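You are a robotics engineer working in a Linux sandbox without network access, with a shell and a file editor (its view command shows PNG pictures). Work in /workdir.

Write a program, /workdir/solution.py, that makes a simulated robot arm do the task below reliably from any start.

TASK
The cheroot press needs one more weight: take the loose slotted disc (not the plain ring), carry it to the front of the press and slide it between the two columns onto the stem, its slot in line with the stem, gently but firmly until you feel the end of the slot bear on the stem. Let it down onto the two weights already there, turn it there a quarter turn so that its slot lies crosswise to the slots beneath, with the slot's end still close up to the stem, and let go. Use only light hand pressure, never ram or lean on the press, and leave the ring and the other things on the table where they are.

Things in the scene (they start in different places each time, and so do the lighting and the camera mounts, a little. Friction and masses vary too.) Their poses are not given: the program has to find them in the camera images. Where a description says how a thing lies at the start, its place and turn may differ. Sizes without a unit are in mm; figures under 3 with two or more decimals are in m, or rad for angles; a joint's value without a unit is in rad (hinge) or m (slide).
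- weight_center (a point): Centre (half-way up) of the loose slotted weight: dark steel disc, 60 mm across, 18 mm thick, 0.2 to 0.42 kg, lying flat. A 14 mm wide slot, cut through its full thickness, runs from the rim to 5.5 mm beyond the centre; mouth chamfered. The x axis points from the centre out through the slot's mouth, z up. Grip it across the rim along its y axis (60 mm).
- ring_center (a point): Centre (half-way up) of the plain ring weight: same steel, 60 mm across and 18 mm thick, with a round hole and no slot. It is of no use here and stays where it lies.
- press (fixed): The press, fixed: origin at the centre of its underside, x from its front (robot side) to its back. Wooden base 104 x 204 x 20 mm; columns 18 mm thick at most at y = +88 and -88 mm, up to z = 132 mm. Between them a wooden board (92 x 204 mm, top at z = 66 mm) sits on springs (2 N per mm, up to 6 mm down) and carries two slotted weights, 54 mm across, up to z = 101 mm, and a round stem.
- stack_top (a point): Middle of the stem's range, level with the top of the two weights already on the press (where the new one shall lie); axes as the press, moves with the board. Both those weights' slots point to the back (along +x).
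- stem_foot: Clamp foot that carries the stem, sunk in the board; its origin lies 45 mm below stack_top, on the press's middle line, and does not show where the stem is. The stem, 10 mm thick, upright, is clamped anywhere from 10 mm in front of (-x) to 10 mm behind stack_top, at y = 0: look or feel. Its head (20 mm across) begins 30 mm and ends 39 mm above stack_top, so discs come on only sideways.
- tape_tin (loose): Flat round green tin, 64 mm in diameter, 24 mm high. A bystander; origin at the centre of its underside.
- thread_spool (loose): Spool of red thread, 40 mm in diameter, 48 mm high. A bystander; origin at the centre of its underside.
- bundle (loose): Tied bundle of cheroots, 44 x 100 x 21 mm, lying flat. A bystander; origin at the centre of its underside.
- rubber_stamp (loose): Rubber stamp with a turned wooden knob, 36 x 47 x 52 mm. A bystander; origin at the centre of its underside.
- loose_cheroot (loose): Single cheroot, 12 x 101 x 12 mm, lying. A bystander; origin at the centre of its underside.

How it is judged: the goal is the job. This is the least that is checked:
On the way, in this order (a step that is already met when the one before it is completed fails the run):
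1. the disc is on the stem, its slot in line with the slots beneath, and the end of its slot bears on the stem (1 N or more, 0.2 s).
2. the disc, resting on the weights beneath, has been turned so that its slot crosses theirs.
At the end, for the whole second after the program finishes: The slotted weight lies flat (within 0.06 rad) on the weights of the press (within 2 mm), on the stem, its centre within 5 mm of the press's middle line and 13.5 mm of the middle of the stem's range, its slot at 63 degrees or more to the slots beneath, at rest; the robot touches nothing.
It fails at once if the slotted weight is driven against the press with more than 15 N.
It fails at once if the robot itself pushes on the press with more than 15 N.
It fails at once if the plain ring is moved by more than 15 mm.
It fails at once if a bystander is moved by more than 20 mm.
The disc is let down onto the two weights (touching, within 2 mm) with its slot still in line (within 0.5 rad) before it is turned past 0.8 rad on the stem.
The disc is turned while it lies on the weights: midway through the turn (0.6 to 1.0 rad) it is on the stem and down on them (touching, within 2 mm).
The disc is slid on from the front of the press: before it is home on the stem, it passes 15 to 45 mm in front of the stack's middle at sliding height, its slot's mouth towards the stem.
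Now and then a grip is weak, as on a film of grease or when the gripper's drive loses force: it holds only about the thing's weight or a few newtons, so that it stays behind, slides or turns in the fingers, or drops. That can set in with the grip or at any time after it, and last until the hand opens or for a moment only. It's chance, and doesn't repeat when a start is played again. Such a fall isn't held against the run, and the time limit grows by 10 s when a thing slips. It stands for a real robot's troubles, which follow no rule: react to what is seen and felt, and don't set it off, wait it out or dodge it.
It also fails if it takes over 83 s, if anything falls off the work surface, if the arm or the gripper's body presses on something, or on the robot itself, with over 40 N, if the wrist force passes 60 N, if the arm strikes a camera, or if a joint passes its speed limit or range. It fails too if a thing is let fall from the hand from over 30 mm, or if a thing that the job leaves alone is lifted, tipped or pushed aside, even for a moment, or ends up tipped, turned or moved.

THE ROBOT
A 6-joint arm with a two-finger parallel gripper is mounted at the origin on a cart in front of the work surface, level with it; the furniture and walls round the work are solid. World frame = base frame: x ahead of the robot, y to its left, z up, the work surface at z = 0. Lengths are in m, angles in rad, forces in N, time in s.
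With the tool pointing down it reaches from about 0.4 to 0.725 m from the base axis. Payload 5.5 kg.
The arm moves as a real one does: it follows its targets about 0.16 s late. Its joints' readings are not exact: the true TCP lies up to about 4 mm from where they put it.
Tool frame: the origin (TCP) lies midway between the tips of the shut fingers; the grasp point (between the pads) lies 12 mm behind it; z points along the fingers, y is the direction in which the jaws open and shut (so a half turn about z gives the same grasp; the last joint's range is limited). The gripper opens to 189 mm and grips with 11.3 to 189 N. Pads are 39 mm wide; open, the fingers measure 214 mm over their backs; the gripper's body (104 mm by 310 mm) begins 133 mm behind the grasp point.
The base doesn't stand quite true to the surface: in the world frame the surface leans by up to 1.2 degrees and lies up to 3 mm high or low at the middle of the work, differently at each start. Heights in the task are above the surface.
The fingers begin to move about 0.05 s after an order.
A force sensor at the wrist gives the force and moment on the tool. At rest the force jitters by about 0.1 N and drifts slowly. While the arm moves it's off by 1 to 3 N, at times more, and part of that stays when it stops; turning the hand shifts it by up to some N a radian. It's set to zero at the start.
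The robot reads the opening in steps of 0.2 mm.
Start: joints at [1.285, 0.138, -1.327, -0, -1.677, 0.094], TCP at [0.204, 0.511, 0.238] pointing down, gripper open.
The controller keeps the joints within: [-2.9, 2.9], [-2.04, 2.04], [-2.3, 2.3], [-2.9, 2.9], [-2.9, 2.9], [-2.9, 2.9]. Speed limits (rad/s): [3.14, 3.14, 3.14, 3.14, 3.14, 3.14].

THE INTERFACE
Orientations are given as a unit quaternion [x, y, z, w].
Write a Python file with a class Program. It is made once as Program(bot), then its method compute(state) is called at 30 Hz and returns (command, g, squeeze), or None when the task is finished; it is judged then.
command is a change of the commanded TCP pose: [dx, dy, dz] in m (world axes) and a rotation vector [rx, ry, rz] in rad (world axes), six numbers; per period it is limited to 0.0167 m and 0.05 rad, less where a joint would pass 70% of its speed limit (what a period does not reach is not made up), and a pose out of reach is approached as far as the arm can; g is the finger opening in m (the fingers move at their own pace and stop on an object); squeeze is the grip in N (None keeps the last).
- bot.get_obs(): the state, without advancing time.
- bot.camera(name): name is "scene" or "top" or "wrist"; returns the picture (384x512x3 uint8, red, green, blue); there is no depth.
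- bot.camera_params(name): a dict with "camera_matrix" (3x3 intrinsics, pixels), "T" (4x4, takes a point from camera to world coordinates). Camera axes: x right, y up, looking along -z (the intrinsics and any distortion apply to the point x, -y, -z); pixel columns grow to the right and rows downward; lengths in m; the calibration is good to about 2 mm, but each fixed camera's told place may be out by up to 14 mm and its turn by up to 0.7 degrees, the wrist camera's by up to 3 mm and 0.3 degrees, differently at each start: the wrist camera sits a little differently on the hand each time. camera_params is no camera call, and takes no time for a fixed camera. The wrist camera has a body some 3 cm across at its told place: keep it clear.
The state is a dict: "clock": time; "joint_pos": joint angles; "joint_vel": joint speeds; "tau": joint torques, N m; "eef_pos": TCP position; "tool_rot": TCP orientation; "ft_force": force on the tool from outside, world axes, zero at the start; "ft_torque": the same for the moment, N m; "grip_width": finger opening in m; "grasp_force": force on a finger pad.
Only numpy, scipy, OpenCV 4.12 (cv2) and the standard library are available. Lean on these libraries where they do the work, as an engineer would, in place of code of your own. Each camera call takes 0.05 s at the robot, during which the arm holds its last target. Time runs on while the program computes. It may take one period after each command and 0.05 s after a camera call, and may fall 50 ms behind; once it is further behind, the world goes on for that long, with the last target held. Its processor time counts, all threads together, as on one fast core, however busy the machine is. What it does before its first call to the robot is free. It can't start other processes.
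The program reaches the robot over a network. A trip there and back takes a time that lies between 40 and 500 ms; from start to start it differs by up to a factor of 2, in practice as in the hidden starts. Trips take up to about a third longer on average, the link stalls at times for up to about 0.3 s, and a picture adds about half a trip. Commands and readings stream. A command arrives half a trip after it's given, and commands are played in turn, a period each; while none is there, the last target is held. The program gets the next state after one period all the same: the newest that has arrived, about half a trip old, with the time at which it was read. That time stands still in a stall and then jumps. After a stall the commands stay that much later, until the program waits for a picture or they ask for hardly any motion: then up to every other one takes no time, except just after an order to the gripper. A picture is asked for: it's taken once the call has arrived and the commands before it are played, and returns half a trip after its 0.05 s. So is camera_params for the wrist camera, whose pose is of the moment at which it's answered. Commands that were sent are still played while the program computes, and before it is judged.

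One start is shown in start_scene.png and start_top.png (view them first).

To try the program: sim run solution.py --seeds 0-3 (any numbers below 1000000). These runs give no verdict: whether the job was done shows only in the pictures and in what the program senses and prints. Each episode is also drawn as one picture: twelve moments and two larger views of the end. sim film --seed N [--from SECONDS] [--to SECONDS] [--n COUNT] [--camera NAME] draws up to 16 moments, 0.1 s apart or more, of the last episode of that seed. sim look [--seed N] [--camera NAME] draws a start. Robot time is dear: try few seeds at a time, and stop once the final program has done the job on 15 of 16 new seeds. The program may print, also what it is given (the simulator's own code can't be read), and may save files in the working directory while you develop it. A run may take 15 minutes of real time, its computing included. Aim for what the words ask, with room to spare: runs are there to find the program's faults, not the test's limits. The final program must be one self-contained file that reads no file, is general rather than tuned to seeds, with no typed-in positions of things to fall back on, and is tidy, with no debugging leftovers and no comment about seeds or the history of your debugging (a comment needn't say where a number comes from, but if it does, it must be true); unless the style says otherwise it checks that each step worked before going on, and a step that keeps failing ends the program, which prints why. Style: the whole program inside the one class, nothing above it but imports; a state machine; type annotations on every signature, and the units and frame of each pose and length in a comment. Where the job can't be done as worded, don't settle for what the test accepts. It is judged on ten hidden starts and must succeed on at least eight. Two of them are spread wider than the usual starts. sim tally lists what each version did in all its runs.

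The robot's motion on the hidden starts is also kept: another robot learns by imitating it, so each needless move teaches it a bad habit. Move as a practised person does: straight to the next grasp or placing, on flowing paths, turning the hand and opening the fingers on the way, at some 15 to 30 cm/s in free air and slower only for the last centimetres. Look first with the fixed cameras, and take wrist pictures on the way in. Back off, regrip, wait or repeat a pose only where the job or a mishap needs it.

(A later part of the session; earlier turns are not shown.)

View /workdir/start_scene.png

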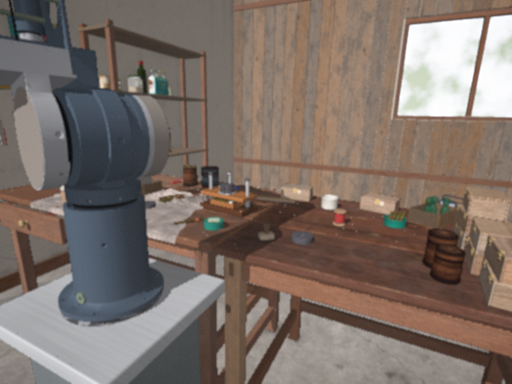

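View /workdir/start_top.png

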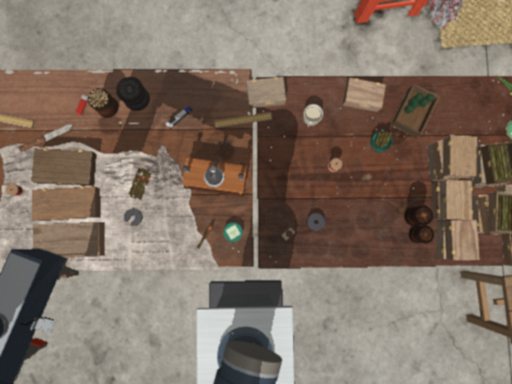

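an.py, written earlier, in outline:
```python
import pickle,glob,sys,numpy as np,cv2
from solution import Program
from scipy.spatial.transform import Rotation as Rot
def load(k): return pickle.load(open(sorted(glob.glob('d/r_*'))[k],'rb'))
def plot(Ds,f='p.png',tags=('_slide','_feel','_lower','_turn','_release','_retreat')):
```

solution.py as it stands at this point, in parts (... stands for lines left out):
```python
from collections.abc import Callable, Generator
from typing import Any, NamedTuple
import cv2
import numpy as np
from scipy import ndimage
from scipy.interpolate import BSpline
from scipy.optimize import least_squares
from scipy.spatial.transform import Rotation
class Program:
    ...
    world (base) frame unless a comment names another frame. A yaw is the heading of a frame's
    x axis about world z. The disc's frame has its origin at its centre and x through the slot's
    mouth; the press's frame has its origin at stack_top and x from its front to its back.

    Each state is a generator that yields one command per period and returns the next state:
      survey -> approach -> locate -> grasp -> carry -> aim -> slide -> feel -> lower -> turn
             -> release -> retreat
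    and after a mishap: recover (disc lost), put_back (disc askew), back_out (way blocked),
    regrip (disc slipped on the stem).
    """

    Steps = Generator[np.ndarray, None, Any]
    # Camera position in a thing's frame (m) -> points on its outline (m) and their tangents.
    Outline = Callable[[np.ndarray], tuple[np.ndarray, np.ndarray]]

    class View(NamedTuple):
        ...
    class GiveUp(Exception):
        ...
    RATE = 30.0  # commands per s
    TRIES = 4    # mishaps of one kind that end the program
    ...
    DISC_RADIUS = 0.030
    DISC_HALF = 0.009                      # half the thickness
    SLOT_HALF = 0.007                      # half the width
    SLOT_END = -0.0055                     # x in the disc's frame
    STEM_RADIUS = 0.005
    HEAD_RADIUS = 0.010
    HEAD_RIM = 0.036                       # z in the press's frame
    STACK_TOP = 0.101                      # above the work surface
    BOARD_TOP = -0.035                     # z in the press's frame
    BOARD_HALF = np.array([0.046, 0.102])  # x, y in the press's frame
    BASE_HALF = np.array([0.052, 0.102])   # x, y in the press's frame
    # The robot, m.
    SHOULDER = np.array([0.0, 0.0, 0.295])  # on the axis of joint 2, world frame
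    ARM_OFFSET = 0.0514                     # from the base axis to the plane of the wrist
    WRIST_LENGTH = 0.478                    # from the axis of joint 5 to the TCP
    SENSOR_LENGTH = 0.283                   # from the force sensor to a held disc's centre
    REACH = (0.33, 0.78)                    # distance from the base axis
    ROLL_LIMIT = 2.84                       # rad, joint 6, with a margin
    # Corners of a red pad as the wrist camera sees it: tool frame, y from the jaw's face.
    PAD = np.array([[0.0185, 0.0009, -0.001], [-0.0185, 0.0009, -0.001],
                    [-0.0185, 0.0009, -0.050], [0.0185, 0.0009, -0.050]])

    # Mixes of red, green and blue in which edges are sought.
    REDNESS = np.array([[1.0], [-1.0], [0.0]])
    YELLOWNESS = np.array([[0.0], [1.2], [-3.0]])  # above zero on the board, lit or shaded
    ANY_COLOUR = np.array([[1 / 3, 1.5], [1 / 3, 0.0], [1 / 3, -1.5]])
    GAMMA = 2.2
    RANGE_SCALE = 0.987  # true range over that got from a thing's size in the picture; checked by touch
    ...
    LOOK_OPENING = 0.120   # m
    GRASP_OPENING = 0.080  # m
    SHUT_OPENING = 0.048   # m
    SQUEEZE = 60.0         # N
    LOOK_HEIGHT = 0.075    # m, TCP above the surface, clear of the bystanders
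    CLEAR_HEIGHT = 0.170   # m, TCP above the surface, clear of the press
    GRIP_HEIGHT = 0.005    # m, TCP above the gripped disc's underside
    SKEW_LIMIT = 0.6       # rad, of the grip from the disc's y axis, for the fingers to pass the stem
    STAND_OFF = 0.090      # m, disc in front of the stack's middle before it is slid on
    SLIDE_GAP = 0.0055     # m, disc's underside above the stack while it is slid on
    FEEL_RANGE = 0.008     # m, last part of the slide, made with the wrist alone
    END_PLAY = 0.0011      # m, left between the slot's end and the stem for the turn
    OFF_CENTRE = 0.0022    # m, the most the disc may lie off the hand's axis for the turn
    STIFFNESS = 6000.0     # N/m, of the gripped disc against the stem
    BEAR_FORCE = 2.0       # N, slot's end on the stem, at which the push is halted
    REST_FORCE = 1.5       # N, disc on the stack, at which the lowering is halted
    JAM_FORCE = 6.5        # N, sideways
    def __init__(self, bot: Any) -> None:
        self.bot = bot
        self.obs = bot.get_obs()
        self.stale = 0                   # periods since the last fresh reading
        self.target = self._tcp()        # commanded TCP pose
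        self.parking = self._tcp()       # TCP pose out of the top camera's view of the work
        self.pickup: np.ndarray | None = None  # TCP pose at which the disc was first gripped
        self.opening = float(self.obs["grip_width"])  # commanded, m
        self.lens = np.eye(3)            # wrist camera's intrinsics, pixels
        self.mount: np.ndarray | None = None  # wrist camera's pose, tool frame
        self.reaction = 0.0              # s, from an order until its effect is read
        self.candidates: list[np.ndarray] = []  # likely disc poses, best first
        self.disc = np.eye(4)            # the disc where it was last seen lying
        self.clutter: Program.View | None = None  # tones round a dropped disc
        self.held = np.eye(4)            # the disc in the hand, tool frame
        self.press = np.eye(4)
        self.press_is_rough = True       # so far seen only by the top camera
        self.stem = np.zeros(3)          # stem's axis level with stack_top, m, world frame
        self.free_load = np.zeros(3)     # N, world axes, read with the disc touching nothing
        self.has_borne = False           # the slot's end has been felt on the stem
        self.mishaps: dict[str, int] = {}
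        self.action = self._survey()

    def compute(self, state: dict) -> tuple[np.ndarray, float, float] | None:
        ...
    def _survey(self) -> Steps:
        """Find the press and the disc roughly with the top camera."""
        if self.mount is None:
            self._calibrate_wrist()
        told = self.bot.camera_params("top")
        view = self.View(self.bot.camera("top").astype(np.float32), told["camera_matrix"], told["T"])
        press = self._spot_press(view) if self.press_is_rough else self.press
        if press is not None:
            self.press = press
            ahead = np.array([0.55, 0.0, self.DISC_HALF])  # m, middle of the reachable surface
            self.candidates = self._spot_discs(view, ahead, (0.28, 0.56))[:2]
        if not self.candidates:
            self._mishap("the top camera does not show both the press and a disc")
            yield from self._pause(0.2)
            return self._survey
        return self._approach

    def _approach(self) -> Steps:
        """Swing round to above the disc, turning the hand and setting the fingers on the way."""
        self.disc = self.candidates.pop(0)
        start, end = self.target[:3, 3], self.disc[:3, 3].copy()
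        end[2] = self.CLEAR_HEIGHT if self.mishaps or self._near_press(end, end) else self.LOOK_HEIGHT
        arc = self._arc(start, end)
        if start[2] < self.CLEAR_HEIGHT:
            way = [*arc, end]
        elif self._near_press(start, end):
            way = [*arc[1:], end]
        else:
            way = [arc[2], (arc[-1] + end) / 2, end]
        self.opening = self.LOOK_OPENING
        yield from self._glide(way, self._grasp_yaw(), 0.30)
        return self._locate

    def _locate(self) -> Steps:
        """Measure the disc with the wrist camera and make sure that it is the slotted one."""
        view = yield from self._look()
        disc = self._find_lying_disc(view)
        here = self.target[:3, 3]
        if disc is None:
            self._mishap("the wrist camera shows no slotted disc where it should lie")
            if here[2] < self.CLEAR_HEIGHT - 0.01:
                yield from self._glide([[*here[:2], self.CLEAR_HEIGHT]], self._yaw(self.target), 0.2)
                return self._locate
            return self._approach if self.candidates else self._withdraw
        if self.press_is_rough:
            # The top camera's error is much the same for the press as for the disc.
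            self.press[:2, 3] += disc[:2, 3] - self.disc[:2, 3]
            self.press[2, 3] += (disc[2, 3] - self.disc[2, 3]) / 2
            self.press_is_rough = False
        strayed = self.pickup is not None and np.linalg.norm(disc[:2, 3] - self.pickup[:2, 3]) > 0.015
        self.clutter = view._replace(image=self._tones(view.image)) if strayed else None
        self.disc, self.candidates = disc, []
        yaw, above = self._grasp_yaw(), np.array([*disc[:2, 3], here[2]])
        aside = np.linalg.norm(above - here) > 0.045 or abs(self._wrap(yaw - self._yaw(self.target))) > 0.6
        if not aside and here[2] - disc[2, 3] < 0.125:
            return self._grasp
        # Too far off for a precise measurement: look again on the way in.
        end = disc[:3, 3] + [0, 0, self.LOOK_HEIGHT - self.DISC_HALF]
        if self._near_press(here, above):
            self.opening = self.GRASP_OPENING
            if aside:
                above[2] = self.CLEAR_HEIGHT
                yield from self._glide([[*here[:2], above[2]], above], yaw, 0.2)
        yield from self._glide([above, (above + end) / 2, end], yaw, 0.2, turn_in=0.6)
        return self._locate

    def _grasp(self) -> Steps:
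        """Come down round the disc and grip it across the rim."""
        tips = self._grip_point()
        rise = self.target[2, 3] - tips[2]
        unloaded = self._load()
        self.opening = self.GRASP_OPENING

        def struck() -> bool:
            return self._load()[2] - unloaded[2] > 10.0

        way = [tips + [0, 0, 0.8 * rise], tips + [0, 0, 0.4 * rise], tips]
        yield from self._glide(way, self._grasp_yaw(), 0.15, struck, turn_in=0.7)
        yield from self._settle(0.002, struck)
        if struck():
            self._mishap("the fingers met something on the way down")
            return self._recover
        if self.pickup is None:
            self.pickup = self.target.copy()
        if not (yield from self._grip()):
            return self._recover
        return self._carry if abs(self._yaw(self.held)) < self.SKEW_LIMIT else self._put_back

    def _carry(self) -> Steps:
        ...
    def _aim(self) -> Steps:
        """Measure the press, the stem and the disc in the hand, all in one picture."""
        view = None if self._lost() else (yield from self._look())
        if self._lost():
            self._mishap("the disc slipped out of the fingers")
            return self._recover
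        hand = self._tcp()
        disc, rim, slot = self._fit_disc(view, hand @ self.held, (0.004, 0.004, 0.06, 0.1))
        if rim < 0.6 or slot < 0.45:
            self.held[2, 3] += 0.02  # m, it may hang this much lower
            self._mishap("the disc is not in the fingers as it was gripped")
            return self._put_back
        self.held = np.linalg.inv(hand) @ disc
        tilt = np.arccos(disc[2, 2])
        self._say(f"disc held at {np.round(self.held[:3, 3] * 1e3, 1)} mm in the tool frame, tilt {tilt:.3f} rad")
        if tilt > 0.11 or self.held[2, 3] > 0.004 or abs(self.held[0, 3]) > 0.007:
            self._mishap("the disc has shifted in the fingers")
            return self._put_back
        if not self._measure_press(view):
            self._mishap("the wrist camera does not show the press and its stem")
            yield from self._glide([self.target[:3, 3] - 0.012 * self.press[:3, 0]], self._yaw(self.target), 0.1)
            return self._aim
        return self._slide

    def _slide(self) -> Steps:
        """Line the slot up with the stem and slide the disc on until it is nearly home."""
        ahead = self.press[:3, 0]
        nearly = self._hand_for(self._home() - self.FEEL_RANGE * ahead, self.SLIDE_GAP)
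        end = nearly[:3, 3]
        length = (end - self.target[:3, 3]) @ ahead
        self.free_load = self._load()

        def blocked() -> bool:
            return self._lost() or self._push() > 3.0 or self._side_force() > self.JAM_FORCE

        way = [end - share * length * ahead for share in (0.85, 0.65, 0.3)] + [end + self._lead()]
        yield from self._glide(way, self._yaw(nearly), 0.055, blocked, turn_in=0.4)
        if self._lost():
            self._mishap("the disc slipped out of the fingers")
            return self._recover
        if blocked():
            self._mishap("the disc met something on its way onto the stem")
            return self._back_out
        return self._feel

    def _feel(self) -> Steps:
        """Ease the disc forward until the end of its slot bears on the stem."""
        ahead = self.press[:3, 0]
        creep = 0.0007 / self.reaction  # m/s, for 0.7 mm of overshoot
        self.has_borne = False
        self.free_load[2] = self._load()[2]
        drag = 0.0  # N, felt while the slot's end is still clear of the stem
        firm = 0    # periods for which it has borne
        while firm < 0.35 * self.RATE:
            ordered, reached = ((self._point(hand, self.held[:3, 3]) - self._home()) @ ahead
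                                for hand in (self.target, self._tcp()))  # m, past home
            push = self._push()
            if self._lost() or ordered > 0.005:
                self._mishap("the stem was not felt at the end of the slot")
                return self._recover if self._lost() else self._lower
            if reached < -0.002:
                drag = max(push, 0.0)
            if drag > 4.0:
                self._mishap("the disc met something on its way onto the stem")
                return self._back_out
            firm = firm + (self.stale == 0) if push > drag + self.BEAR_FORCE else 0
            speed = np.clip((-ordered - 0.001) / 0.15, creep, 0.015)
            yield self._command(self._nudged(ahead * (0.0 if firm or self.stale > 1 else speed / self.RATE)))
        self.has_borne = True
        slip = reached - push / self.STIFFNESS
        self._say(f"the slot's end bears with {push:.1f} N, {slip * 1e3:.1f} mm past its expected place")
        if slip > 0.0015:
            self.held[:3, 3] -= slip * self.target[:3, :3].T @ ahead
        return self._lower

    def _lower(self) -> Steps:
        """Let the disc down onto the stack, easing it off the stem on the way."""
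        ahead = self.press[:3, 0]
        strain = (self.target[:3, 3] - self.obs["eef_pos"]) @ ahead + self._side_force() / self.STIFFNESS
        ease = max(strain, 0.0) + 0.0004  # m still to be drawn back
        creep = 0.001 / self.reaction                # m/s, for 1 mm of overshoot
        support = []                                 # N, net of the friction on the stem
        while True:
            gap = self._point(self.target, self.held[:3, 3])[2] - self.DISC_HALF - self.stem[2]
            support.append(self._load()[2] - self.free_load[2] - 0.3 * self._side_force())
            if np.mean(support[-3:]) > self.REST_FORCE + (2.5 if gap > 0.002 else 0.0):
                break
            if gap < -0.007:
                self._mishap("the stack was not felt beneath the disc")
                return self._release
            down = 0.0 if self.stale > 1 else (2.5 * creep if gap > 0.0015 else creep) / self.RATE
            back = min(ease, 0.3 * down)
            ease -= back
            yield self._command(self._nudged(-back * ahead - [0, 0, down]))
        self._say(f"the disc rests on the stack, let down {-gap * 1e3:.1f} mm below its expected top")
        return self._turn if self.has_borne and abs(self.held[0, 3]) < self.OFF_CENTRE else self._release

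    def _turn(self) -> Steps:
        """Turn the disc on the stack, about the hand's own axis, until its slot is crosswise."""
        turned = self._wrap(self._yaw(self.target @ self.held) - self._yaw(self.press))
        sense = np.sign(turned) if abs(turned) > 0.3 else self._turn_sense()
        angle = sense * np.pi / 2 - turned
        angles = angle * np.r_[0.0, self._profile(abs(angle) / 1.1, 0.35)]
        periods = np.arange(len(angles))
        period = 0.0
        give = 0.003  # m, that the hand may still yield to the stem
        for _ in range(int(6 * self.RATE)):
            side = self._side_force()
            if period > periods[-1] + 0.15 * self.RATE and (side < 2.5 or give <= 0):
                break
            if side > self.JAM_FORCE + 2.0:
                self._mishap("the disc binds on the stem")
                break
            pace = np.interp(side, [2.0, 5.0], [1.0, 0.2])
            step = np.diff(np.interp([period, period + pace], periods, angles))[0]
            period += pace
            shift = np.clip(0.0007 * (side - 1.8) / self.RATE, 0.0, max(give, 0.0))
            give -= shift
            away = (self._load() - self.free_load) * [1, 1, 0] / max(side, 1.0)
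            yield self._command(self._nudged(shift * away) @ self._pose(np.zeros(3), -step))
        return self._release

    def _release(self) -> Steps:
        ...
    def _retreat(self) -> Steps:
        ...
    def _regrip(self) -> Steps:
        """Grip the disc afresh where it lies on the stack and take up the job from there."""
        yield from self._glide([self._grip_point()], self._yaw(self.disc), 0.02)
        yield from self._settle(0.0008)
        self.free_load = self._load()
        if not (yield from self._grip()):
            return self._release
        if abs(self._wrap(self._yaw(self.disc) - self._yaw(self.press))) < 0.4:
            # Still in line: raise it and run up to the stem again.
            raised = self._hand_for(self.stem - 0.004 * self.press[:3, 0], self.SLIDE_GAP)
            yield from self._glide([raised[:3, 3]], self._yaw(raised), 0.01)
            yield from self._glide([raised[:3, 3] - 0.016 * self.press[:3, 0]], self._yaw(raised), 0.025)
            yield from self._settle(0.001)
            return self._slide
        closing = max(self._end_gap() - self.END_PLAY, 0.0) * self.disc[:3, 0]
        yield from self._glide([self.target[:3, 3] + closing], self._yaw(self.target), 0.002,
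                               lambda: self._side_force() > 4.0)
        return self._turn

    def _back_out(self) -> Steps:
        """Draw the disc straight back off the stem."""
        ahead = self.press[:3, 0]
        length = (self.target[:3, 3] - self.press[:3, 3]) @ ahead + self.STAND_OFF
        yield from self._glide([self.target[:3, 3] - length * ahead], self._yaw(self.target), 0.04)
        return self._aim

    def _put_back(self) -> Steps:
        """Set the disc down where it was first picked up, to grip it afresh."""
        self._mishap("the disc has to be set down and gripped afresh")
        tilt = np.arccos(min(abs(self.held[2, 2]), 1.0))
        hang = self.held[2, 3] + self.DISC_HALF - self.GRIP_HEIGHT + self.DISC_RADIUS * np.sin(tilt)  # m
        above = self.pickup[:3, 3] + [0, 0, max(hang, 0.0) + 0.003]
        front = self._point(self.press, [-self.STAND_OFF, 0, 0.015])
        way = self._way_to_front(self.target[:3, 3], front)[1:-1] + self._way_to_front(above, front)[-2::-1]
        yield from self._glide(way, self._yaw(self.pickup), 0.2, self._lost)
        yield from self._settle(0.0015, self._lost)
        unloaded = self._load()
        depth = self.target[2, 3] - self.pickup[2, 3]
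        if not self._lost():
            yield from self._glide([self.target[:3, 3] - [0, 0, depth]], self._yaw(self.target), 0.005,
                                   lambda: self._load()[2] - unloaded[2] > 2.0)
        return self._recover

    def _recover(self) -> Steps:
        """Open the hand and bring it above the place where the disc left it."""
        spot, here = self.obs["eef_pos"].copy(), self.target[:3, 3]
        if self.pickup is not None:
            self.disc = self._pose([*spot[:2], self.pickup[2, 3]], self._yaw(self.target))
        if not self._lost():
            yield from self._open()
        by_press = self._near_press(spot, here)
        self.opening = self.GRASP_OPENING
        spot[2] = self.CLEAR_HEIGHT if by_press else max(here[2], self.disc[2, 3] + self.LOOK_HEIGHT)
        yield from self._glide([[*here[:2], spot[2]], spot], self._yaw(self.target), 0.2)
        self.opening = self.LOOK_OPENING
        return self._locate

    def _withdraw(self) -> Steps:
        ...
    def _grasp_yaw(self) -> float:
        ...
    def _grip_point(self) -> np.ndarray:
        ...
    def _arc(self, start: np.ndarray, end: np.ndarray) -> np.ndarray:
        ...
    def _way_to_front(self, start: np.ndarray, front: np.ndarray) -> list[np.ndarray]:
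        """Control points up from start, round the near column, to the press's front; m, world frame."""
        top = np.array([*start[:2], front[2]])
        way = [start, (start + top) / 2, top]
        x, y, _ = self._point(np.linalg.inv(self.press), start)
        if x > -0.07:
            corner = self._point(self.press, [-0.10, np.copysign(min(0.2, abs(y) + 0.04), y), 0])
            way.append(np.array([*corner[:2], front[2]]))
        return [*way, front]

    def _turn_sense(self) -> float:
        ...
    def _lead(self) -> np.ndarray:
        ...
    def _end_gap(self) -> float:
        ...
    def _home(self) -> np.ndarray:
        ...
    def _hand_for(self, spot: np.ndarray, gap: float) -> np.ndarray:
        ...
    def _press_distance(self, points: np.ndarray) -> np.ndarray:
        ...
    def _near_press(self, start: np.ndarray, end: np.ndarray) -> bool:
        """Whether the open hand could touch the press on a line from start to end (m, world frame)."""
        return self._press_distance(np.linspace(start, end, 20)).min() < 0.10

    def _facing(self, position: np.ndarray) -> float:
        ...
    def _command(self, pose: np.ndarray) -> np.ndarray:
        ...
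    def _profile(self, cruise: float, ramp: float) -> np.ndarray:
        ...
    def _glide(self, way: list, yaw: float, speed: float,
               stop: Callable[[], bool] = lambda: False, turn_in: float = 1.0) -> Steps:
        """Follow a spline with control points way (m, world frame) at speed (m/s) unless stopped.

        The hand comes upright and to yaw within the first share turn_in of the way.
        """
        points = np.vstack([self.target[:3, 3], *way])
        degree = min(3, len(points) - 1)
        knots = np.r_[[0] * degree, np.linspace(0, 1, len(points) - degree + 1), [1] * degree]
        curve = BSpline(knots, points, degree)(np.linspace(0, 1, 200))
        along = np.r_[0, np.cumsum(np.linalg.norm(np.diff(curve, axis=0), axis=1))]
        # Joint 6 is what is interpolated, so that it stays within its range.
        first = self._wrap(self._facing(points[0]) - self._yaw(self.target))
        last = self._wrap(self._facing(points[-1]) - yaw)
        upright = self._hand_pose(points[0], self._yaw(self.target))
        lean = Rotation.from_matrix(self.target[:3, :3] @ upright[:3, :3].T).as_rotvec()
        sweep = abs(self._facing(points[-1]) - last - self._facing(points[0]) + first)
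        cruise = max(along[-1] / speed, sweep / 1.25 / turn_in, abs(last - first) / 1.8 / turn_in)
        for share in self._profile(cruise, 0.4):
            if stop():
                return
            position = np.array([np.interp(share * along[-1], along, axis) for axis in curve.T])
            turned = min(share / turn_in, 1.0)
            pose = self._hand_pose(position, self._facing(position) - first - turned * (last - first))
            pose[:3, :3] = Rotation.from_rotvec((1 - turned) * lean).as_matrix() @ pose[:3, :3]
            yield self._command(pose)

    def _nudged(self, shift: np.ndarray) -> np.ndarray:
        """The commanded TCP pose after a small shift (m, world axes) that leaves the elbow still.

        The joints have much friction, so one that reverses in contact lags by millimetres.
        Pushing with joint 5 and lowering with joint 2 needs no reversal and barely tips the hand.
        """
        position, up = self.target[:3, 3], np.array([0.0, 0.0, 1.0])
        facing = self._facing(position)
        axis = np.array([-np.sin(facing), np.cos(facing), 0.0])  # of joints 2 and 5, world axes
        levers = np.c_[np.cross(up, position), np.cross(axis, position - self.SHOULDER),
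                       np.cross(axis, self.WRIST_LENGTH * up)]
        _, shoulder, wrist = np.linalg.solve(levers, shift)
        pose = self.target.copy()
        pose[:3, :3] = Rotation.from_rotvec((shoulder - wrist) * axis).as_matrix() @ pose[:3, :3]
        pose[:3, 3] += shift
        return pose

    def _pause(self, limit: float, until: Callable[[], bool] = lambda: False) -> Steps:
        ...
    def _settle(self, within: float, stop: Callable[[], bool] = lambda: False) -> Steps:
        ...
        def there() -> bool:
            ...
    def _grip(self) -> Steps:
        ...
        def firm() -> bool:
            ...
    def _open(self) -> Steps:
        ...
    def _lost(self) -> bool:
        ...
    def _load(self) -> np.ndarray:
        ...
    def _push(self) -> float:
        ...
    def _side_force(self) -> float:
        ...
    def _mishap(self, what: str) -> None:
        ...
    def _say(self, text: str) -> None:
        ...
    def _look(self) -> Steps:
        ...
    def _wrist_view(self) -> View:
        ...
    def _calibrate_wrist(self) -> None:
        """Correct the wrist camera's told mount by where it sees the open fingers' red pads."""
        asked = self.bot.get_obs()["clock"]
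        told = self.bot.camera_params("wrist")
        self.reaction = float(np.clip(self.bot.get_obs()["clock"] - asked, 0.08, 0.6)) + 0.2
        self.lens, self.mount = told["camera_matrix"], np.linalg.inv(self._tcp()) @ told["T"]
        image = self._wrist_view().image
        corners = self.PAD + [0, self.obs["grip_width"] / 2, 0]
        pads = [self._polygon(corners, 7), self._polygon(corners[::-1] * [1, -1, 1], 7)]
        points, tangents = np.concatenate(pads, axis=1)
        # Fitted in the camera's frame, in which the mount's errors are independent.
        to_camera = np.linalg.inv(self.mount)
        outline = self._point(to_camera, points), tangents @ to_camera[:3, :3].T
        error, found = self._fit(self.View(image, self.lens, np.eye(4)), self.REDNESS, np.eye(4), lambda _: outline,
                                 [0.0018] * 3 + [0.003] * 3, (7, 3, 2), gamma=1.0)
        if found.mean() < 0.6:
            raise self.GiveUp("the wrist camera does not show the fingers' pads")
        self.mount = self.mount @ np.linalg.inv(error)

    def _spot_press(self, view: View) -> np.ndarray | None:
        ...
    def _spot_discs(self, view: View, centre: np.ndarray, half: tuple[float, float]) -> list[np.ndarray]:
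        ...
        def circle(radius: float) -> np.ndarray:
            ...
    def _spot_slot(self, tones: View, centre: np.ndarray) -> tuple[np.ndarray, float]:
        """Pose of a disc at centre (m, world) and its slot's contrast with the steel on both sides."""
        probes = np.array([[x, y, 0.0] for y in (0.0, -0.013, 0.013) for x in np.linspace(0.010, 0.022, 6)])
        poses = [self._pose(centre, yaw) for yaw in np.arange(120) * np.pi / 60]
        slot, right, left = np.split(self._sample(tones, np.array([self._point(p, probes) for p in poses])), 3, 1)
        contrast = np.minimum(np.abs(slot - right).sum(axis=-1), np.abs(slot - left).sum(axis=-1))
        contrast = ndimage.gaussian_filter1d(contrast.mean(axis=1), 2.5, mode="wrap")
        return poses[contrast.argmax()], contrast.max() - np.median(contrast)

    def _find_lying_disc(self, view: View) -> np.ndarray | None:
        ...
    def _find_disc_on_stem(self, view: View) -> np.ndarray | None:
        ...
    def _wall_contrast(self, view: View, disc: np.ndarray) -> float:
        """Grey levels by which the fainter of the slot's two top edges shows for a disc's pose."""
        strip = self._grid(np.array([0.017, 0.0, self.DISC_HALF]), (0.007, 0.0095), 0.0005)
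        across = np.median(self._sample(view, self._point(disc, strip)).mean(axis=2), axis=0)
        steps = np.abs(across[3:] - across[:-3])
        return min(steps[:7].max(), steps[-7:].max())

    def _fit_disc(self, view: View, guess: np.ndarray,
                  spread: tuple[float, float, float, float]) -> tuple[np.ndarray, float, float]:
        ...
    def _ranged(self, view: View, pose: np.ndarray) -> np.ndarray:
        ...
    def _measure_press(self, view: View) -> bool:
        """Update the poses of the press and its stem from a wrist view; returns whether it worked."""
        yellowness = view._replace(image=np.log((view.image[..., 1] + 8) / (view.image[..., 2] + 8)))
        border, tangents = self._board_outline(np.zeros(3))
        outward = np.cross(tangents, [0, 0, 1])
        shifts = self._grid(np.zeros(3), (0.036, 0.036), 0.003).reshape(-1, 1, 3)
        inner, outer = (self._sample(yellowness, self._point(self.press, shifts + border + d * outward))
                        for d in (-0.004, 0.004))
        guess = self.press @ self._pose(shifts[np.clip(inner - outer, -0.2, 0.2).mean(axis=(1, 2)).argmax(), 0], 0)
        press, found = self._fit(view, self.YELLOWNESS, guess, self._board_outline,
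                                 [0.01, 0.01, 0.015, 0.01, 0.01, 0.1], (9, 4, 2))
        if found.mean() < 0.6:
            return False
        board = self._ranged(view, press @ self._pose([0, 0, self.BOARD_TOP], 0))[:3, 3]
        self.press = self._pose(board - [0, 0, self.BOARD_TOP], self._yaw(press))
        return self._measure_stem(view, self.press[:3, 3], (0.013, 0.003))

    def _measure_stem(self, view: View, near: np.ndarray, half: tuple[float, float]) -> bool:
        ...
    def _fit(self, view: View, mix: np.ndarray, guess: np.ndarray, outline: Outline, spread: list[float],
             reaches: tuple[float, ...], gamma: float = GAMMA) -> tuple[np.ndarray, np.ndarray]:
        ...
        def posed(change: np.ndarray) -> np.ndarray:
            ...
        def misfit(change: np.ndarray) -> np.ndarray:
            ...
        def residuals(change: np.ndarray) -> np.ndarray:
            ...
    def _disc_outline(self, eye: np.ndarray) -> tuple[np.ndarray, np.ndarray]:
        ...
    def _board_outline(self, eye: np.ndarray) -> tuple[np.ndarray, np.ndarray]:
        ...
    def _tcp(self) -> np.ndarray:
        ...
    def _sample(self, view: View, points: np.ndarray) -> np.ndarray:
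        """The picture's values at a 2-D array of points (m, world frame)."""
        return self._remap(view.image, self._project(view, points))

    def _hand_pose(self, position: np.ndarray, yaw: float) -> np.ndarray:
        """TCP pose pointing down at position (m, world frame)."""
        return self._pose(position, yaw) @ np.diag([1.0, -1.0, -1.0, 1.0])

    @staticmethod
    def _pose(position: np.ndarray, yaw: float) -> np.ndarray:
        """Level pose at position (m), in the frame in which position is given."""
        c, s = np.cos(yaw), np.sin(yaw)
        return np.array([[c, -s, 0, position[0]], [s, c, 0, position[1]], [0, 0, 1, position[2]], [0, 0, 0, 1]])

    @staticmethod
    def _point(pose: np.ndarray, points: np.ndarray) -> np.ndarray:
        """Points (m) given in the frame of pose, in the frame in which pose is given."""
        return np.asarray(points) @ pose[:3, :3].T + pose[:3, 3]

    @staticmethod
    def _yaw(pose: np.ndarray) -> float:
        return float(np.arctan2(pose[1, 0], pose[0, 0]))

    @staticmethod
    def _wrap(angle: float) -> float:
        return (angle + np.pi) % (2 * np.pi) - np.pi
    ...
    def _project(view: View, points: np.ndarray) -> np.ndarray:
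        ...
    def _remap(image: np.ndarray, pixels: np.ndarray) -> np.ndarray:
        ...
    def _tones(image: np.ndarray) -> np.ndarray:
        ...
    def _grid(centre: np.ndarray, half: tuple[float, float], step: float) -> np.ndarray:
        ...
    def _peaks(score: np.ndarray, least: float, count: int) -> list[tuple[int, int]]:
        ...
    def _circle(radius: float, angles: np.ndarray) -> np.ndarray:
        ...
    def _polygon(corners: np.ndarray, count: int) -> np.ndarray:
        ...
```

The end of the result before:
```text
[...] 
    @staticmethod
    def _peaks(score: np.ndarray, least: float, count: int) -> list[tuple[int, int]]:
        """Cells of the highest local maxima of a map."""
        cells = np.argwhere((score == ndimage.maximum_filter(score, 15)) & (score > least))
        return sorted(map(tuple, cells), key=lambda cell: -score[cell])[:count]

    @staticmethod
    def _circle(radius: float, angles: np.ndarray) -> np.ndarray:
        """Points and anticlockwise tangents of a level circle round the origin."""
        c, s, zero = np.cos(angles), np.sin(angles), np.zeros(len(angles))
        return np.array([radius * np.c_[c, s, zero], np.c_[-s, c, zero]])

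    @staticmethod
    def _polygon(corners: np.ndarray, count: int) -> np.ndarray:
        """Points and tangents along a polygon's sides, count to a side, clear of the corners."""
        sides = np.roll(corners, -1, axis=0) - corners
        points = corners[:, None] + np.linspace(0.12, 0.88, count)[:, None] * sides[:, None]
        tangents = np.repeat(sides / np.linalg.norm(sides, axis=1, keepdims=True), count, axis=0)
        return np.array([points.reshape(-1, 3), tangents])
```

```bash
cd /workdir; python3 - <<'E'
s=open('/workdir/solution.py').read()
def between(a,b,new):
    global s
    i=s.index(a);j=s.index(b,i);s=s[:i]+new+s[j:]
def rep(a,b):
    global s
    assert a in s,a
    s=s.replace(a,b)
between("        curve = BSpline(","    def _nudged",'''        curve = BSpline(knots, points, degree)(np.linspace(0, 1, 200))
        along = np.r_[0, np.cumsum(np.linalg.norm(np.diff(curve, axis=0), axis=1))]
        shares = np.linspace(0, 1, 201)
        path = np.array([np.interp(shares * along[-1], along, axis) for axis in curve.T])
        # Joint 6 is what is interpolated, so that it stays within its range.
        facing = self._facing(path)
        first, last = self._wrap(facing[0] - self._yaw(self.target)), self._wrap(facing[-1] - yaw)
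        yaws = facing - np.interp(shares, [0, turn_in], [first, last])
        upright = self._hand_pose(points[0], yaws[0])
        lean = Rotation.from_matrix(self.target[:3, :3] @ upright[:3, :3].T).as_rotvec()
        cruise = max(along[-1] / speed, np.abs(np.gradient(yaws, shares)).max() / self.YAW_SPEED,
                     abs(last - first) / turn_in / self.ROLL_SPEED)
        for share in self._profile(cruise, 0.4):
            if stop():
                return
            pose = self._hand_pose([np.interp(share, shares, axis) for axis in path], np.interp(share, shares, yaws))
            pose[:3, :3] = Rotation.from_rotvec(max(1 - share / turn_in, 0) * lean).as_matrix() @ pose[:3, :3]
            yield self._command(pose)

''')
rep("    # Corners of a red pad","    ROLL_SPEED = 1.8                        # rad/s, joint 6, with a margin\n    YAW_SPEED = 1.4                         # rad/s, the hand about world z, with a margin\n    # Corners of a red pad")
rep("TRIES = 4 ","TRIES = 5 ")
rep("20)).min() < 0.10","20)).min() < 0.12")
rep("        # Too far off for a precise","        if aside:\n            self._mishap(\"the disc does not lie where the hand was brought\")\n        # Too far off for a precise")
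rep("        spot, here = self.obs[\"eef_pos\"].copy(), self.target[:3, 3]\n","        spot, here = self.obs[\"eef_pos\"].copy(), self.target[:3, 3]\n        self.clutter = None\n")
rep("tilt = np.arccos(disc[2, 2])","tilt = self._tilt(disc)")
rep("tilt = np.arccos(min(abs(self.held[2, 2]), 1.0))\n        hang = self.held[2, 3] + self.DISC_HALF - self.GRIP_HEIGHT + self.DISC_RADIUS * np.sin(tilt)  # m","sunk = self.held[2, 3] + self.DISC_HALF - self.GRIP_HEIGHT         # m\n        hang = sunk + self.DISC_RADIUS * np.sin(self._tilt(self.held))  # m, below where it was gripped")
rep("sunk = self.held[2, 3] + self.DISC_HALF - self.GRIP_HEIGHT         # m","sunk = self.held[2, 3] + self.DISC_HALF - self.GRIP_HEIGHT      # m")
rep('''    @staticmethod
    def _wrap''','''    @staticmethod
    def _tilt(pose: np.ndarray) -> float:
        """Angle between the z axis of a pose and that of the frame in which it is given, either way up."""
        return float(np.arccos(min(abs(pose[2, 2]), 1.0)))

    @staticmethod
    def _wrap''')
rep('''        if self.mount is None:
            self._calibrate_wrist()
''','''        while self.mount is None:
            self._calibrate_wrist()
''')
rep('''        self.lens, self.mount = told["camera_matrix"], np.linalg.inv(self._tcp()) @ told["T"]
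        image = self._wrist_view().image
''','''        self.lens, mount = told["camera_matrix"], np.linalg.inv(self._tcp()) @ told["T"]
        view = self.View(self.bot.camera("wrist").astype(np.float32), self.lens, np.eye(4))
''')
rep("to_camera = np.linalg.inv(self.mount)","to_camera = np.linalg.inv(mount)")
rep("self._fit(self.View(image, self.lens, np.eye(4)), self.REDNESS","self._fit(view, self.REDNESS")
rep('''        if found.mean() < 0.6:
            raise self.GiveUp("the wrist camera does not show the fingers' pads")
        self.mount = self.mount @ np.linalg.inv(error)
''','''        if found.mean() > 0.55:
            self.mount = mount @ np.linalg.inv(error)
        else:
            self._mishap("the wrist camera does not show the fingers' pads")
''')
rep("        self.reaction = float(np.clip(self.bot.get_obs()[\"clock\"] - asked, 0.08, 0.6)) + 0.2\n","        trip = float(np.clip(self.bot.get_obs()[\"clock\"] - asked, 0.08, 0.6))  # s, over the network\n        self.reaction = trip + 0.2\n")
rep("        ease = max(strain, 0.0) + 0.0004  # m still to be drawn back\n        creep = 0.001 / self.reaction                # m/s, for 1 mm of overshoot\n        support = []                                 # N,","        ease = max(strain, 0.0) + 0.0004  # m still to be drawn back\n        creep = 0.001 / self.reaction     # m/s, for 1 mm of overshoot\n        support = []                      # N,")
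rep("""    and after a mishap: recover (disc lost), put_back (disc askew), back_out (way blocked),
    regrip (disc slipped on the stem).""","""    and after a mishap: recover (disc lost), withdraw (disc not found), put_back (disc askew),
    back_out (way blocked), regrip (disc slipped on the stem).""")
rep('''        """Turn the disc on the stack, about the hand's own axis, until its slot is crosswise."""
''','''        """Turn the disc on the stack, about the hand's own axis, until its slot is crosswise.

        If the disc rubs on the stem, the turn slows and the hand yields to it.
        """
''')
rep("start, end = self.target[:3, 3], self.disc[:3, 3].copy()\n","start, end = self.target[:3, 3], self.disc[:3, 3].copy()  # m, world frame\n")
rep("        here = self.target[:3, 3]\n","        here = self.target[:3, 3]  # m, world frame\n")
rep("tips = self._grip_point()\n        rise = self.target[2, 3] - tips[2]\n","tips = self._grip_point()           # m, world frame\n        rise = self.target[2, 3] - tips[2]  # m\n")
rep("        end = nearly[:3, 3]\n        length = (end - self.target[:3, 3]) @ ahead\n","        end = nearly[:3, 3]                          # m, world frame\n        length = (end - self.target[:3, 3]) @ ahead  # m\n")
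rep("slip = reached - push / self.STIFFNESS\n","slip = reached - push / self.STIFFNESS  # m, of the disc in the fingers\n")
rep("self.DISC_HALF - self.stem[2]\n","self.DISC_HALF - self.stem[2]  # m\n")
rep("@ ahead + self.STAND_OFF\n","@ ahead + self.STAND_OFF  # m\n")
rep("[-self.STAND_OFF, 0, 0.015])\n","[-self.STAND_OFF, 0, 0.015])  # m, world frame\n")
rep('self.obs["eef_pos"].copy(), self.target[:3, 3]\n','self.obs["eef_pos"].copy(), self.target[:3, 3]  # m, world frame\n')
rep("0.0) * self.disc[:3, 0]\n","0.0) * self.disc[:3, 0]  # m, world axes\n")
rep("x, y, _ = self._point(np.linalg.inv(self.press), start)\n","x, y, _ = self._point(np.linalg.inv(self.press), start)  # m, press's frame\n")
rep("        probes = np.array(","        # Along the slot and on either side of it: m, disc's frame.\n        probes = np.array(")
rep("        strip = self._grid(","        # The disc's top face round the outer part of the slot: m, disc's frame.\n        strip = self._grid(")
rep("        self.press = np.eye(4)\n","        self.press = np.eye(4)           # the press's pose\n")
open('/workdir/solution.py','w').write(s)
E
cp solution.py final_candidate.py; sim run solution.py --seeds 100-103 | grep -v drawn
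```

```text
seed 100: ran (17.18 s, 0.17 s of it while the program computed)
  peaks (forces smoothed over 0.04 s; joint_speed as a share of its limit): {'wrist_N': 7.47, 'joint_speed': 0.44}
  printed:
      7.1 s: disc held at [ 1.2  0.2 -4.9] mm in the tool frame, tilt 0.029 rad
     11.3 s: the slot's end bears with 4.4 N, 0.3 mm past its expected place
     12.6 s: the disc rests on the stack, let down 1.4 mm below its expected top
     15.0 s: the slot lies at 90 deg to those beneath, its end 0.6 mm from the stem
     15.8 s: done
seed 101: ran (17.72 s, 0.17 s of it while the program computed)
  peaks (forces smoothed over 0.04 s; joint_speed as a share of its limit): {'wrist_N': 8.46, 'joint_speed': 0.35}
  printed:
      7.4 s: disc held at [ 1.7  0.1 -4.6] mm in the tool frame, tilt 0.024 rad
     11.6 s: the slot's end bears with 5.5 N, 0.9 mm past its expected place
     12.8 s: the disc rests on the stack, let down 1.4 mm below its expected top
     15.5 s: the slot lies at 90 deg to those beneath, its end -0.2 mm from the stem
     16.3 s: done
seed 102: ran (20.2 s, 0.16 s of it while the program computed)
  peaks (forces smoothed over 0.04 s; joint_speed as a share of its limit): {'wrist_N': 5.81, 'joint_speed': 0.37}
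  printed:
     10.1 s: disc held at [-0.5  0.1 -1. ] mm in the tool frame, tilt 0.010 rad
     14.6 s: the slot's end bears with 5.8 N, 1.0 mm past its expected place
     15.4 s: the disc rests on the stack, let down -0.1 mm below its expected top
     17.9 s: the slot lies at 90 deg to those beneath, its end 1.5 mm from the stem
     18.8 s: done
seed 103: ran (17.0 s, 0.17 s of it while the program computed)
  peaks (forces smoothed over 0.04 s; joint_speed as a share of its limit): {'wrist_N': 7.11, 'joint_speed': 0.35}
  printed:
      6.8 s: disc held at [ 0.2  0.1 -2.7] mm in the tool frame, tilt 0.012 rad
     10.9 s: the slot's end bears with 5.5 N, 0.0 mm past its expected place
     12.4 s: the disc rests on the stack, let down 2.1 mm below its expected top
     14.8 s: the slot lies at 90 deg to those beneath, its end 0.0 mm from the stem
     15.6 s: done
4 run
```

```bash
cd /workdir; sim run solution.py --seeds 104-109 | grep -v drawn; cat > sh.py <<'E'
import cv2,glob,sys,numpy as np,os
ims=[]
for s in range(int(sys.argv[1]),int(sys.argv[2])+1):
    f=max(glob.glob(f'pics/film_*_{s}.png'),key=os.path.getmtime);im=cv2.imread(f)
    a=cv2.resize(im[675+165:675+315,220:370],(360,360),interpolation=cv2.INTER_CUBIC);cv2.putText(a,str(s),(5,25),0,.8,(0,255,255),2);ims.append(a)
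ims+=[ims[0]*0]*(-len(ims)%5);cv2.imwrite('m.png',np.vstack([np.hstack(ims[i:i+5]) for i in range(0,len(ims),5)]))
E
python3 sh.py 100 109
```

View /workdir/m.png

```text
seed 104: ran (18.67 s, 0.16 s of it while the program computed)
  peaks (forces smoothed over 0.04 s; joint_speed as a share of its limit): {'wrist_N': 6.59, 'joint_speed': 0.35}
  printed:
      8.7 s: disc held at [-0.2  0.  -1.8] mm in the tool frame, tilt 0.036 rad
     12.9 s: the slot's end bears with 4.1 N, 0.9 mm past its expected place
     14.1 s: the disc rests on the stack, let down 1.2 mm below its expected top
     16.5 s: the slot lies at 90 deg to those beneath, its end 0.8 mm from the stem
     17.3 s: done
seed 105: ran (18.24 s, 0.16 s of it while the program computed)
  peaks (forces smoothed over 0.04 s; joint_speed as a share of its limit): {'wrist_N': 8.2, 'joint_speed': 0.35}
  printed:
      8.0 s: disc held at [ 0.1  0.  -3.2] mm in the tool frame, tilt 0.052 rad
     12.2 s: the slot's end bears with 5.8 N, 0.1 mm past its expected place
     13.6 s: the disc rests on the stack, let down 1.9 mm below its expected top
     16.0 s: the slot lies at 90 deg to those beneath, its end 0.2 mm from the stem
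     16.8 s: done
seed 106: ran (17.6 s, 0.15 s of it while the program computed)
  peaks (forces smoothed over 0.04 s; joint_speed as a share of its limit): {'wrist_N': 6.74, 'joint_speed': 0.45}
  printed:
      8.1 s: disc held at [-0.   0.1 -2.8] mm in the tool frame, tilt 0.051 rad
     11.9 s: the slot's end bears with 5.7 N, -0.8 mm past its expected place
     13.0 s: the disc rests on the stack, let down 0.8 mm below its expected top
     15.4 s: the slot lies at 90 deg to those beneath, its end 0.9 mm from the stem
     16.2 s: done
seed 107: ran (19.58 s, 0.15 s of it while the program computed)
  peaks (forces smoothed over 0.04 s; joint_speed as a share of its limit): {'wrist_N': 7.02, 'joint_speed': 0.35}
  printed:
     10.0 s: disc held at [-0.3 -0.1 -1.1] mm in the tool frame, tilt 0.009 rad
     13.8 s: the slot's end bears with 5.3 N, -0.4 mm past its expected place
     15.0 s: the disc rests on the stack, let down 1.4 mm below its expected top
     17.4 s: the slot lies at 90 deg to those beneath, its end -0.4 mm from the stem
     18.2 s: done
seed 108: ran (18.55 s, 0.11 s of it while the program computed)
  peaks (forces smoothed over 0.04 s; joint_speed as a share of its limit): {'wrist_N': 6.85, 'joint_speed': 0.35}
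  printed:
      8.6 s: disc held at [ 0.1  0.  -1.8] mm in the tool frame, tilt 0.051 rad
     12.7 s: the slot's end bears with 5.3 N, 0.5 mm past its expected place
     13.9 s: the disc rests on the stack, let down 1.5 mm below its expected top
     16.3 s: the slot lies at 90 deg to those beneath, its end 0.2 mm from the stem
     17.2 s: done
seed 109: ran (17.91 s, 0.11 s of it while the program computed)
  peaks (forces smoothed over 0.04 s; joint_speed as a share of its limit): {'wrist_N': 6.67, 'joint_speed': 0.4}
  printed:
      8.0 s: disc held at [ 0.3 -0.  -3.3] mm in the tool frame, tilt 0.047 rad
     12.3 s: the slot's end bears with 5.6 N, 0.9 mm past its expected place
     13.2 s: the disc rests on the stack, let down 0.2 mm below its expected top
     15.7 s: the slot lies at 90 deg to those beneath, its end 1.6 mm from the stem
     16.5 s: done
6 run
```

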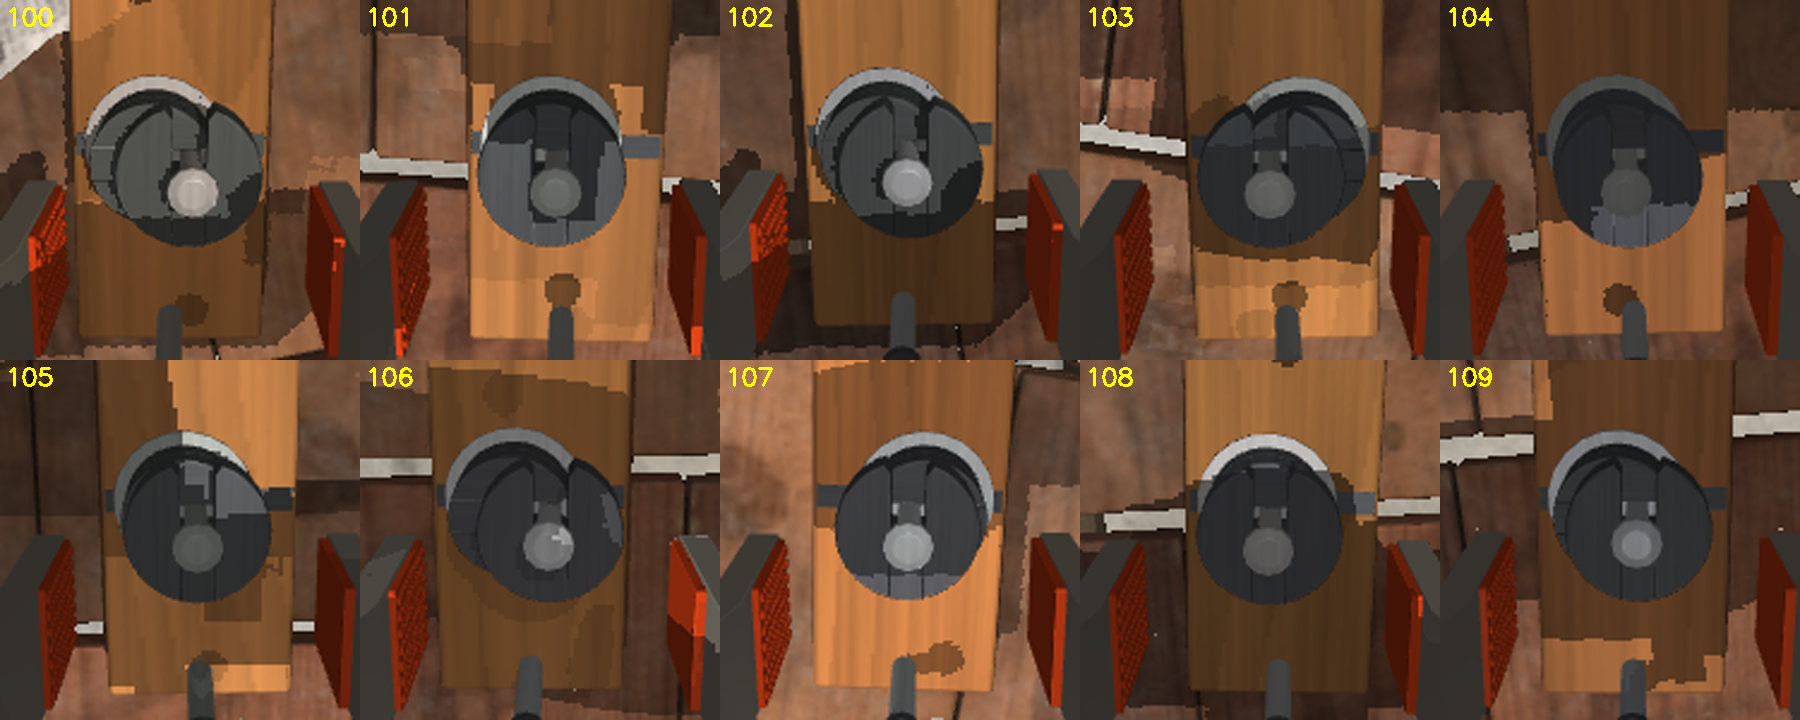

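```bash
cd /workdir; sim run solution.py --seeds 110-115 | grep -v drawn; python3 sh.py 110 115; sim tally solution.py
```

View /workdir/m.png

```text
seed 110: ran (19.48 s, 0.15 s of it while the program computed)
  peaks (forces smoothed over 0.04 s; joint_speed as a share of its limit): {'wrist_N': 7.29, 'joint_speed': 0.35}
  printed:
      9.3 s: disc held at [-0.4  0.  -1.5] mm in the tool frame, tilt 0.027 rad
     13.4 s: the slot's end bears with 5.4 N, 0.5 mm past its expected place
     14.8 s: the disc rests on the stack, let down 1.9 mm below its expected top
     17.2 s: the slot lies at 90 deg to those beneath, its end 0.4 mm from the stem
     18.1 s: done
seed 111: ran (18.57 s, 0.12 s of it while the program computed)
  peaks (forces smoothed over 0.04 s; joint_speed as a share of its limit): {'wrist_N': 6.19, 'joint_speed': 0.44}
  printed:
      8.8 s: disc held at [-0.1  0.1 -2.7] mm in the tool frame, tilt 0.015 rad
     13.1 s: the slot's end bears with 5.5 N, 0.5 mm past its expected place
     14.0 s: the disc rests on the stack, let down 0.1 mm below its expected top
     16.4 s: the slot lies at 90 deg to those beneath, its end 0.7 mm from the stem
     17.2 s: done
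seed 112: ran (19.47 s, 0.14 s of it while the program computed)
  peaks (forces smoothed over 0.04 s; joint_speed as a share of its limit): {'wrist_N': 6.28, 'joint_speed': 0.35}
  printed:
      9.7 s: disc held at [ 0.2 -0.  -3.8] mm in the tool frame, tilt 0.019 rad
     13.8 s: the slot's end bears with 5.3 N, 0.7 mm past its expected place
     14.9 s: the disc rests on the stack, let down 0.9 mm below its expected top
     17.3 s: the slot lies at 90 deg to those beneath, its end 0.4 mm from the stem
     18.1 s: done
seed 113: ran (18.0 s, 0.12 s of it while the program computed)
  peaks (forces smoothed over 0.04 s; joint_speed as a share of its limit): {'wrist_N': 7.46, 'joint_speed': 0.4}
  printed:
      7.9 s: disc held at [-0.1  0.1 -0.8] mm in the tool frame, tilt 0.067 rad
     12.1 s: the slot's end bears with 5.4 N, 0.4 mm past its expected place
     13.4 s: the disc rests on the stack, let down 1.9 mm below its expected top
     15.8 s: the slot lies at 90 deg to those beneath, its end 0.5 mm from the stem
     16.6 s: done
seed 114: ran (18.15 s, 0.11 s of it while the program computed)
  peaks (forces smoothed over 0.04 s; joint_speed as a share of its limit): {'wrist_N': 6.46, 'joint_speed': 0.44}
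  printed:
      8.3 s: disc held at [ 0.5  0.1 -4.5] mm in the tool frame, tilt 0.002 rad
     12.4 s: the slot's end bears with 3.4 N, 0.8 mm past its expected place
     13.6 s: the disc rests on the stack, let down 1.0 mm below its expected top
     16.0 s: the slot lies at 90 deg to those beneath, its end 0.0 mm from the stem
     16.8 s: done
seed 115: ran (18.22 s, 0.1 s of it while the program computed)
  peaks (forces smoothed over 0.04 s; joint_speed as a share of its limit): {'wrist_N': 6.26, 'joint_speed': 0.35}
  printed:
      8.4 s: disc held at [-0.3  0.  -2. ] mm in the tool frame, tilt 0.065 rad
     12.1 s: the slot's end bears with 5.6 N, -0.3 mm past its expected place
     13.6 s: the disc rests on the stack, let down 2.4 mm below its expected top
     16.0 s: the slot lies at 90 deg to those beneath, its end -0.4 mm from the stem
     16.8 s: done
6 run
version 1, probe.py: 1 runs, on seeds 0; peak wrist force 0 N, highest fall 0 mm, largest shift of a thing to be left alone 0 mm
version 2, probe.py: 2 runs, on seeds 0,2; peak wrist force 20 N, highest fall 0 mm, largest shift of a thing to be left alone 0 mm
version 3, dbg.py: 3 runs, on seeds 0-2; peak wrist force 9 N, highest fall 0 mm, largest shift of a thing to be left alone 0 mm
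version 4, dbg.py: 4 runs, on seeds 3-6; peak wrist force 10 N, highest fall 0 mm, largest shift of a thing to be left alone 0 mm
version 5, dbg.py: 4 runs, on seeds 4,9,22,34; peak wrist force 9 N, highest fall 0 mm, largest shift of a thing to be left alone 0 mm
version 6, dbgA.py: 1 runs, on seeds 10; peak wrist force 6 N, highest fall 0 mm, largest shift of a thing to be left alone 0 mm
version 7, dbgB.py: 1 runs, on seeds 11; peak wrist force 7 N, highest fall 70 mm, largest shift of a thing to be left alone 0 mm
version 8, dbgC.py: 1 runs, on seeds 13; peak wrist force 74 N, highest fall 68 mm, largest shift of a thing to be left alone 72 mm
version 9, dbgC.py: 3 runs, on seeds 13-14,18; peak wrist force 12 N, highest fall 90 mm, largest shift of a thing to be left alone 66 mm
version 10, solution.py as it stands: 16 runs, on seeds 100-115; peak wrist force 8 N, highest fall 0 mm, largest shift of a thing to be left alone 0 mm
```

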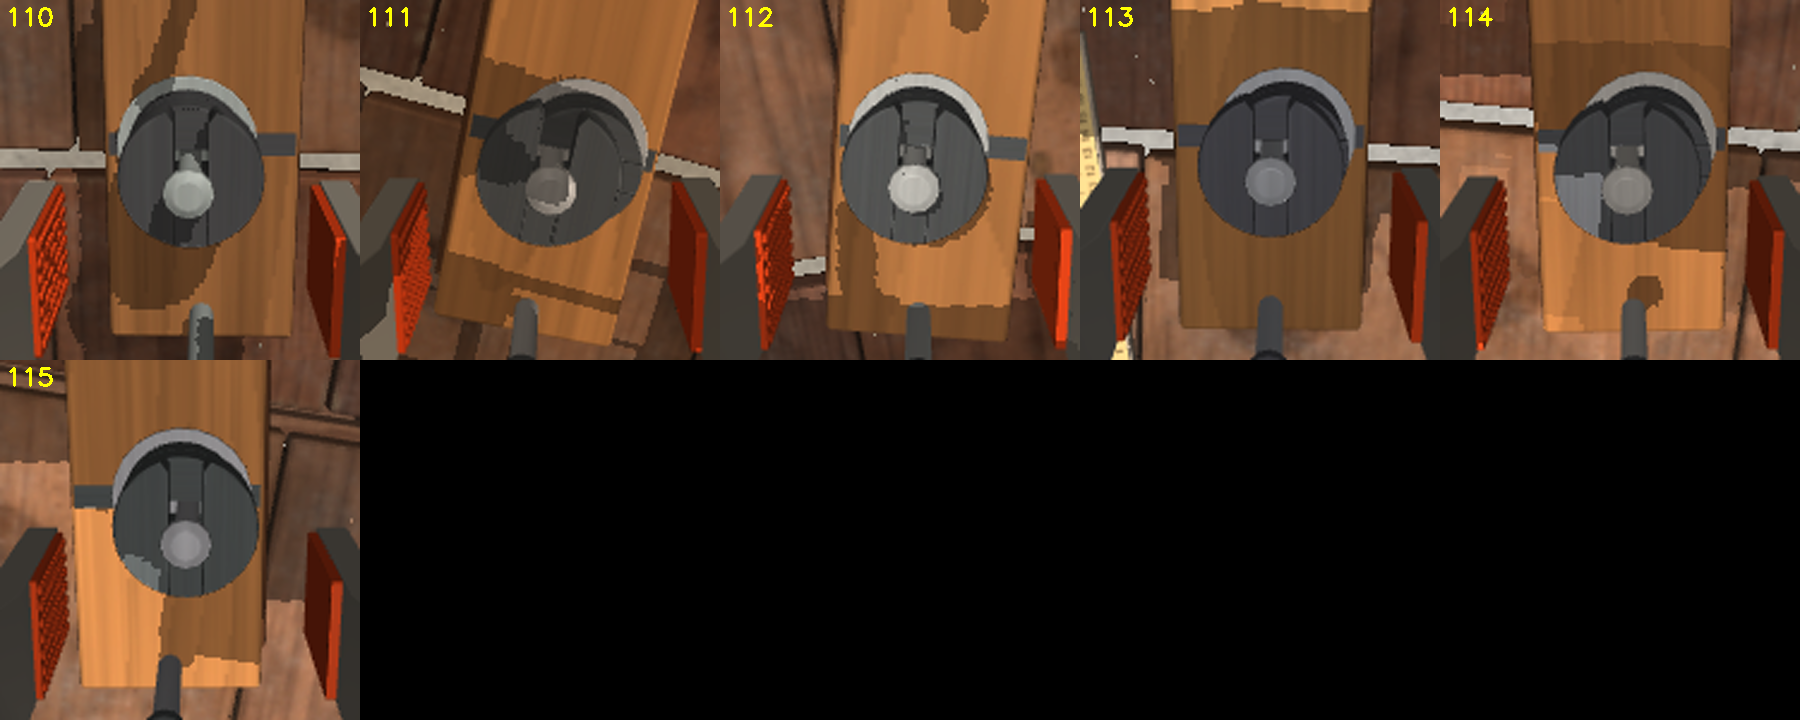

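```bash
cd /workdir; cat > smoke.py <<'E'
from an import *
D=load(-1);l=[l for l in D['log'] if l[2]=='_slide'][0]
class B:
    def get_obs(s): return dict(l[0])
for name in['_put_back','_recover','_withdraw','_back_out','_regrip']:
    P=Program(B());P.target,P.stem,P.press,P.held=l[1].copy(),l[5],l[6],l[7].copy();P.reaction=.28
    P.pickup=[k[1] for k in D['log'] if k[2]=='_grasp'][-1];P.parking=D['log'][0][1];P.disc=P._pose(P.stem+[0,0,.009],P._yaw(P.press)+1.)
    g=getattr(P,name)();C=[]
    try:
        while True:
            C.append(next(g));P.obs=dict(P.obs,eef_pos=P.target[:3,3],tool_rot=Rot.from_matrix(P.target[:3,:3]).as_quat(),grip_width=max(P.opening,.059))
    except StopIteration as e:
        C=np.array(C);print(name,'->',e.value.__name__,len(C),'max step %.4f m %.3f rad'%(np.linalg.norm(C[:,:3],axis=1).max(),np.linalg.norm(C[:,3:],axis=1).max()))
E
python3 smoke.py; cmp solution.py final_candidate.py && rm final_candidate.py; grep -n -i 'dbg\|seed\|open(' solution.py
```

```text
  9.8 s: the disc has to be set down and gripped afresh
_put_back -> _recover 122 max step 0.0066 m 0.030 rad
_recover -> _locate 22 max step 0.0063 m 0.000 rad
_withdraw -> _survey 87 max step 0.0099 m 0.014 rad
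_back_out -> _aim 27 max step 0.0013 m 0.000 rad
_regrip -> _turn 200 max step 0.0007 m 0.006 rad
357:        yield from self._open()
430:            yield from self._open()
623:            yield from self._open()
625:    def _open(self) -> Steps:
```

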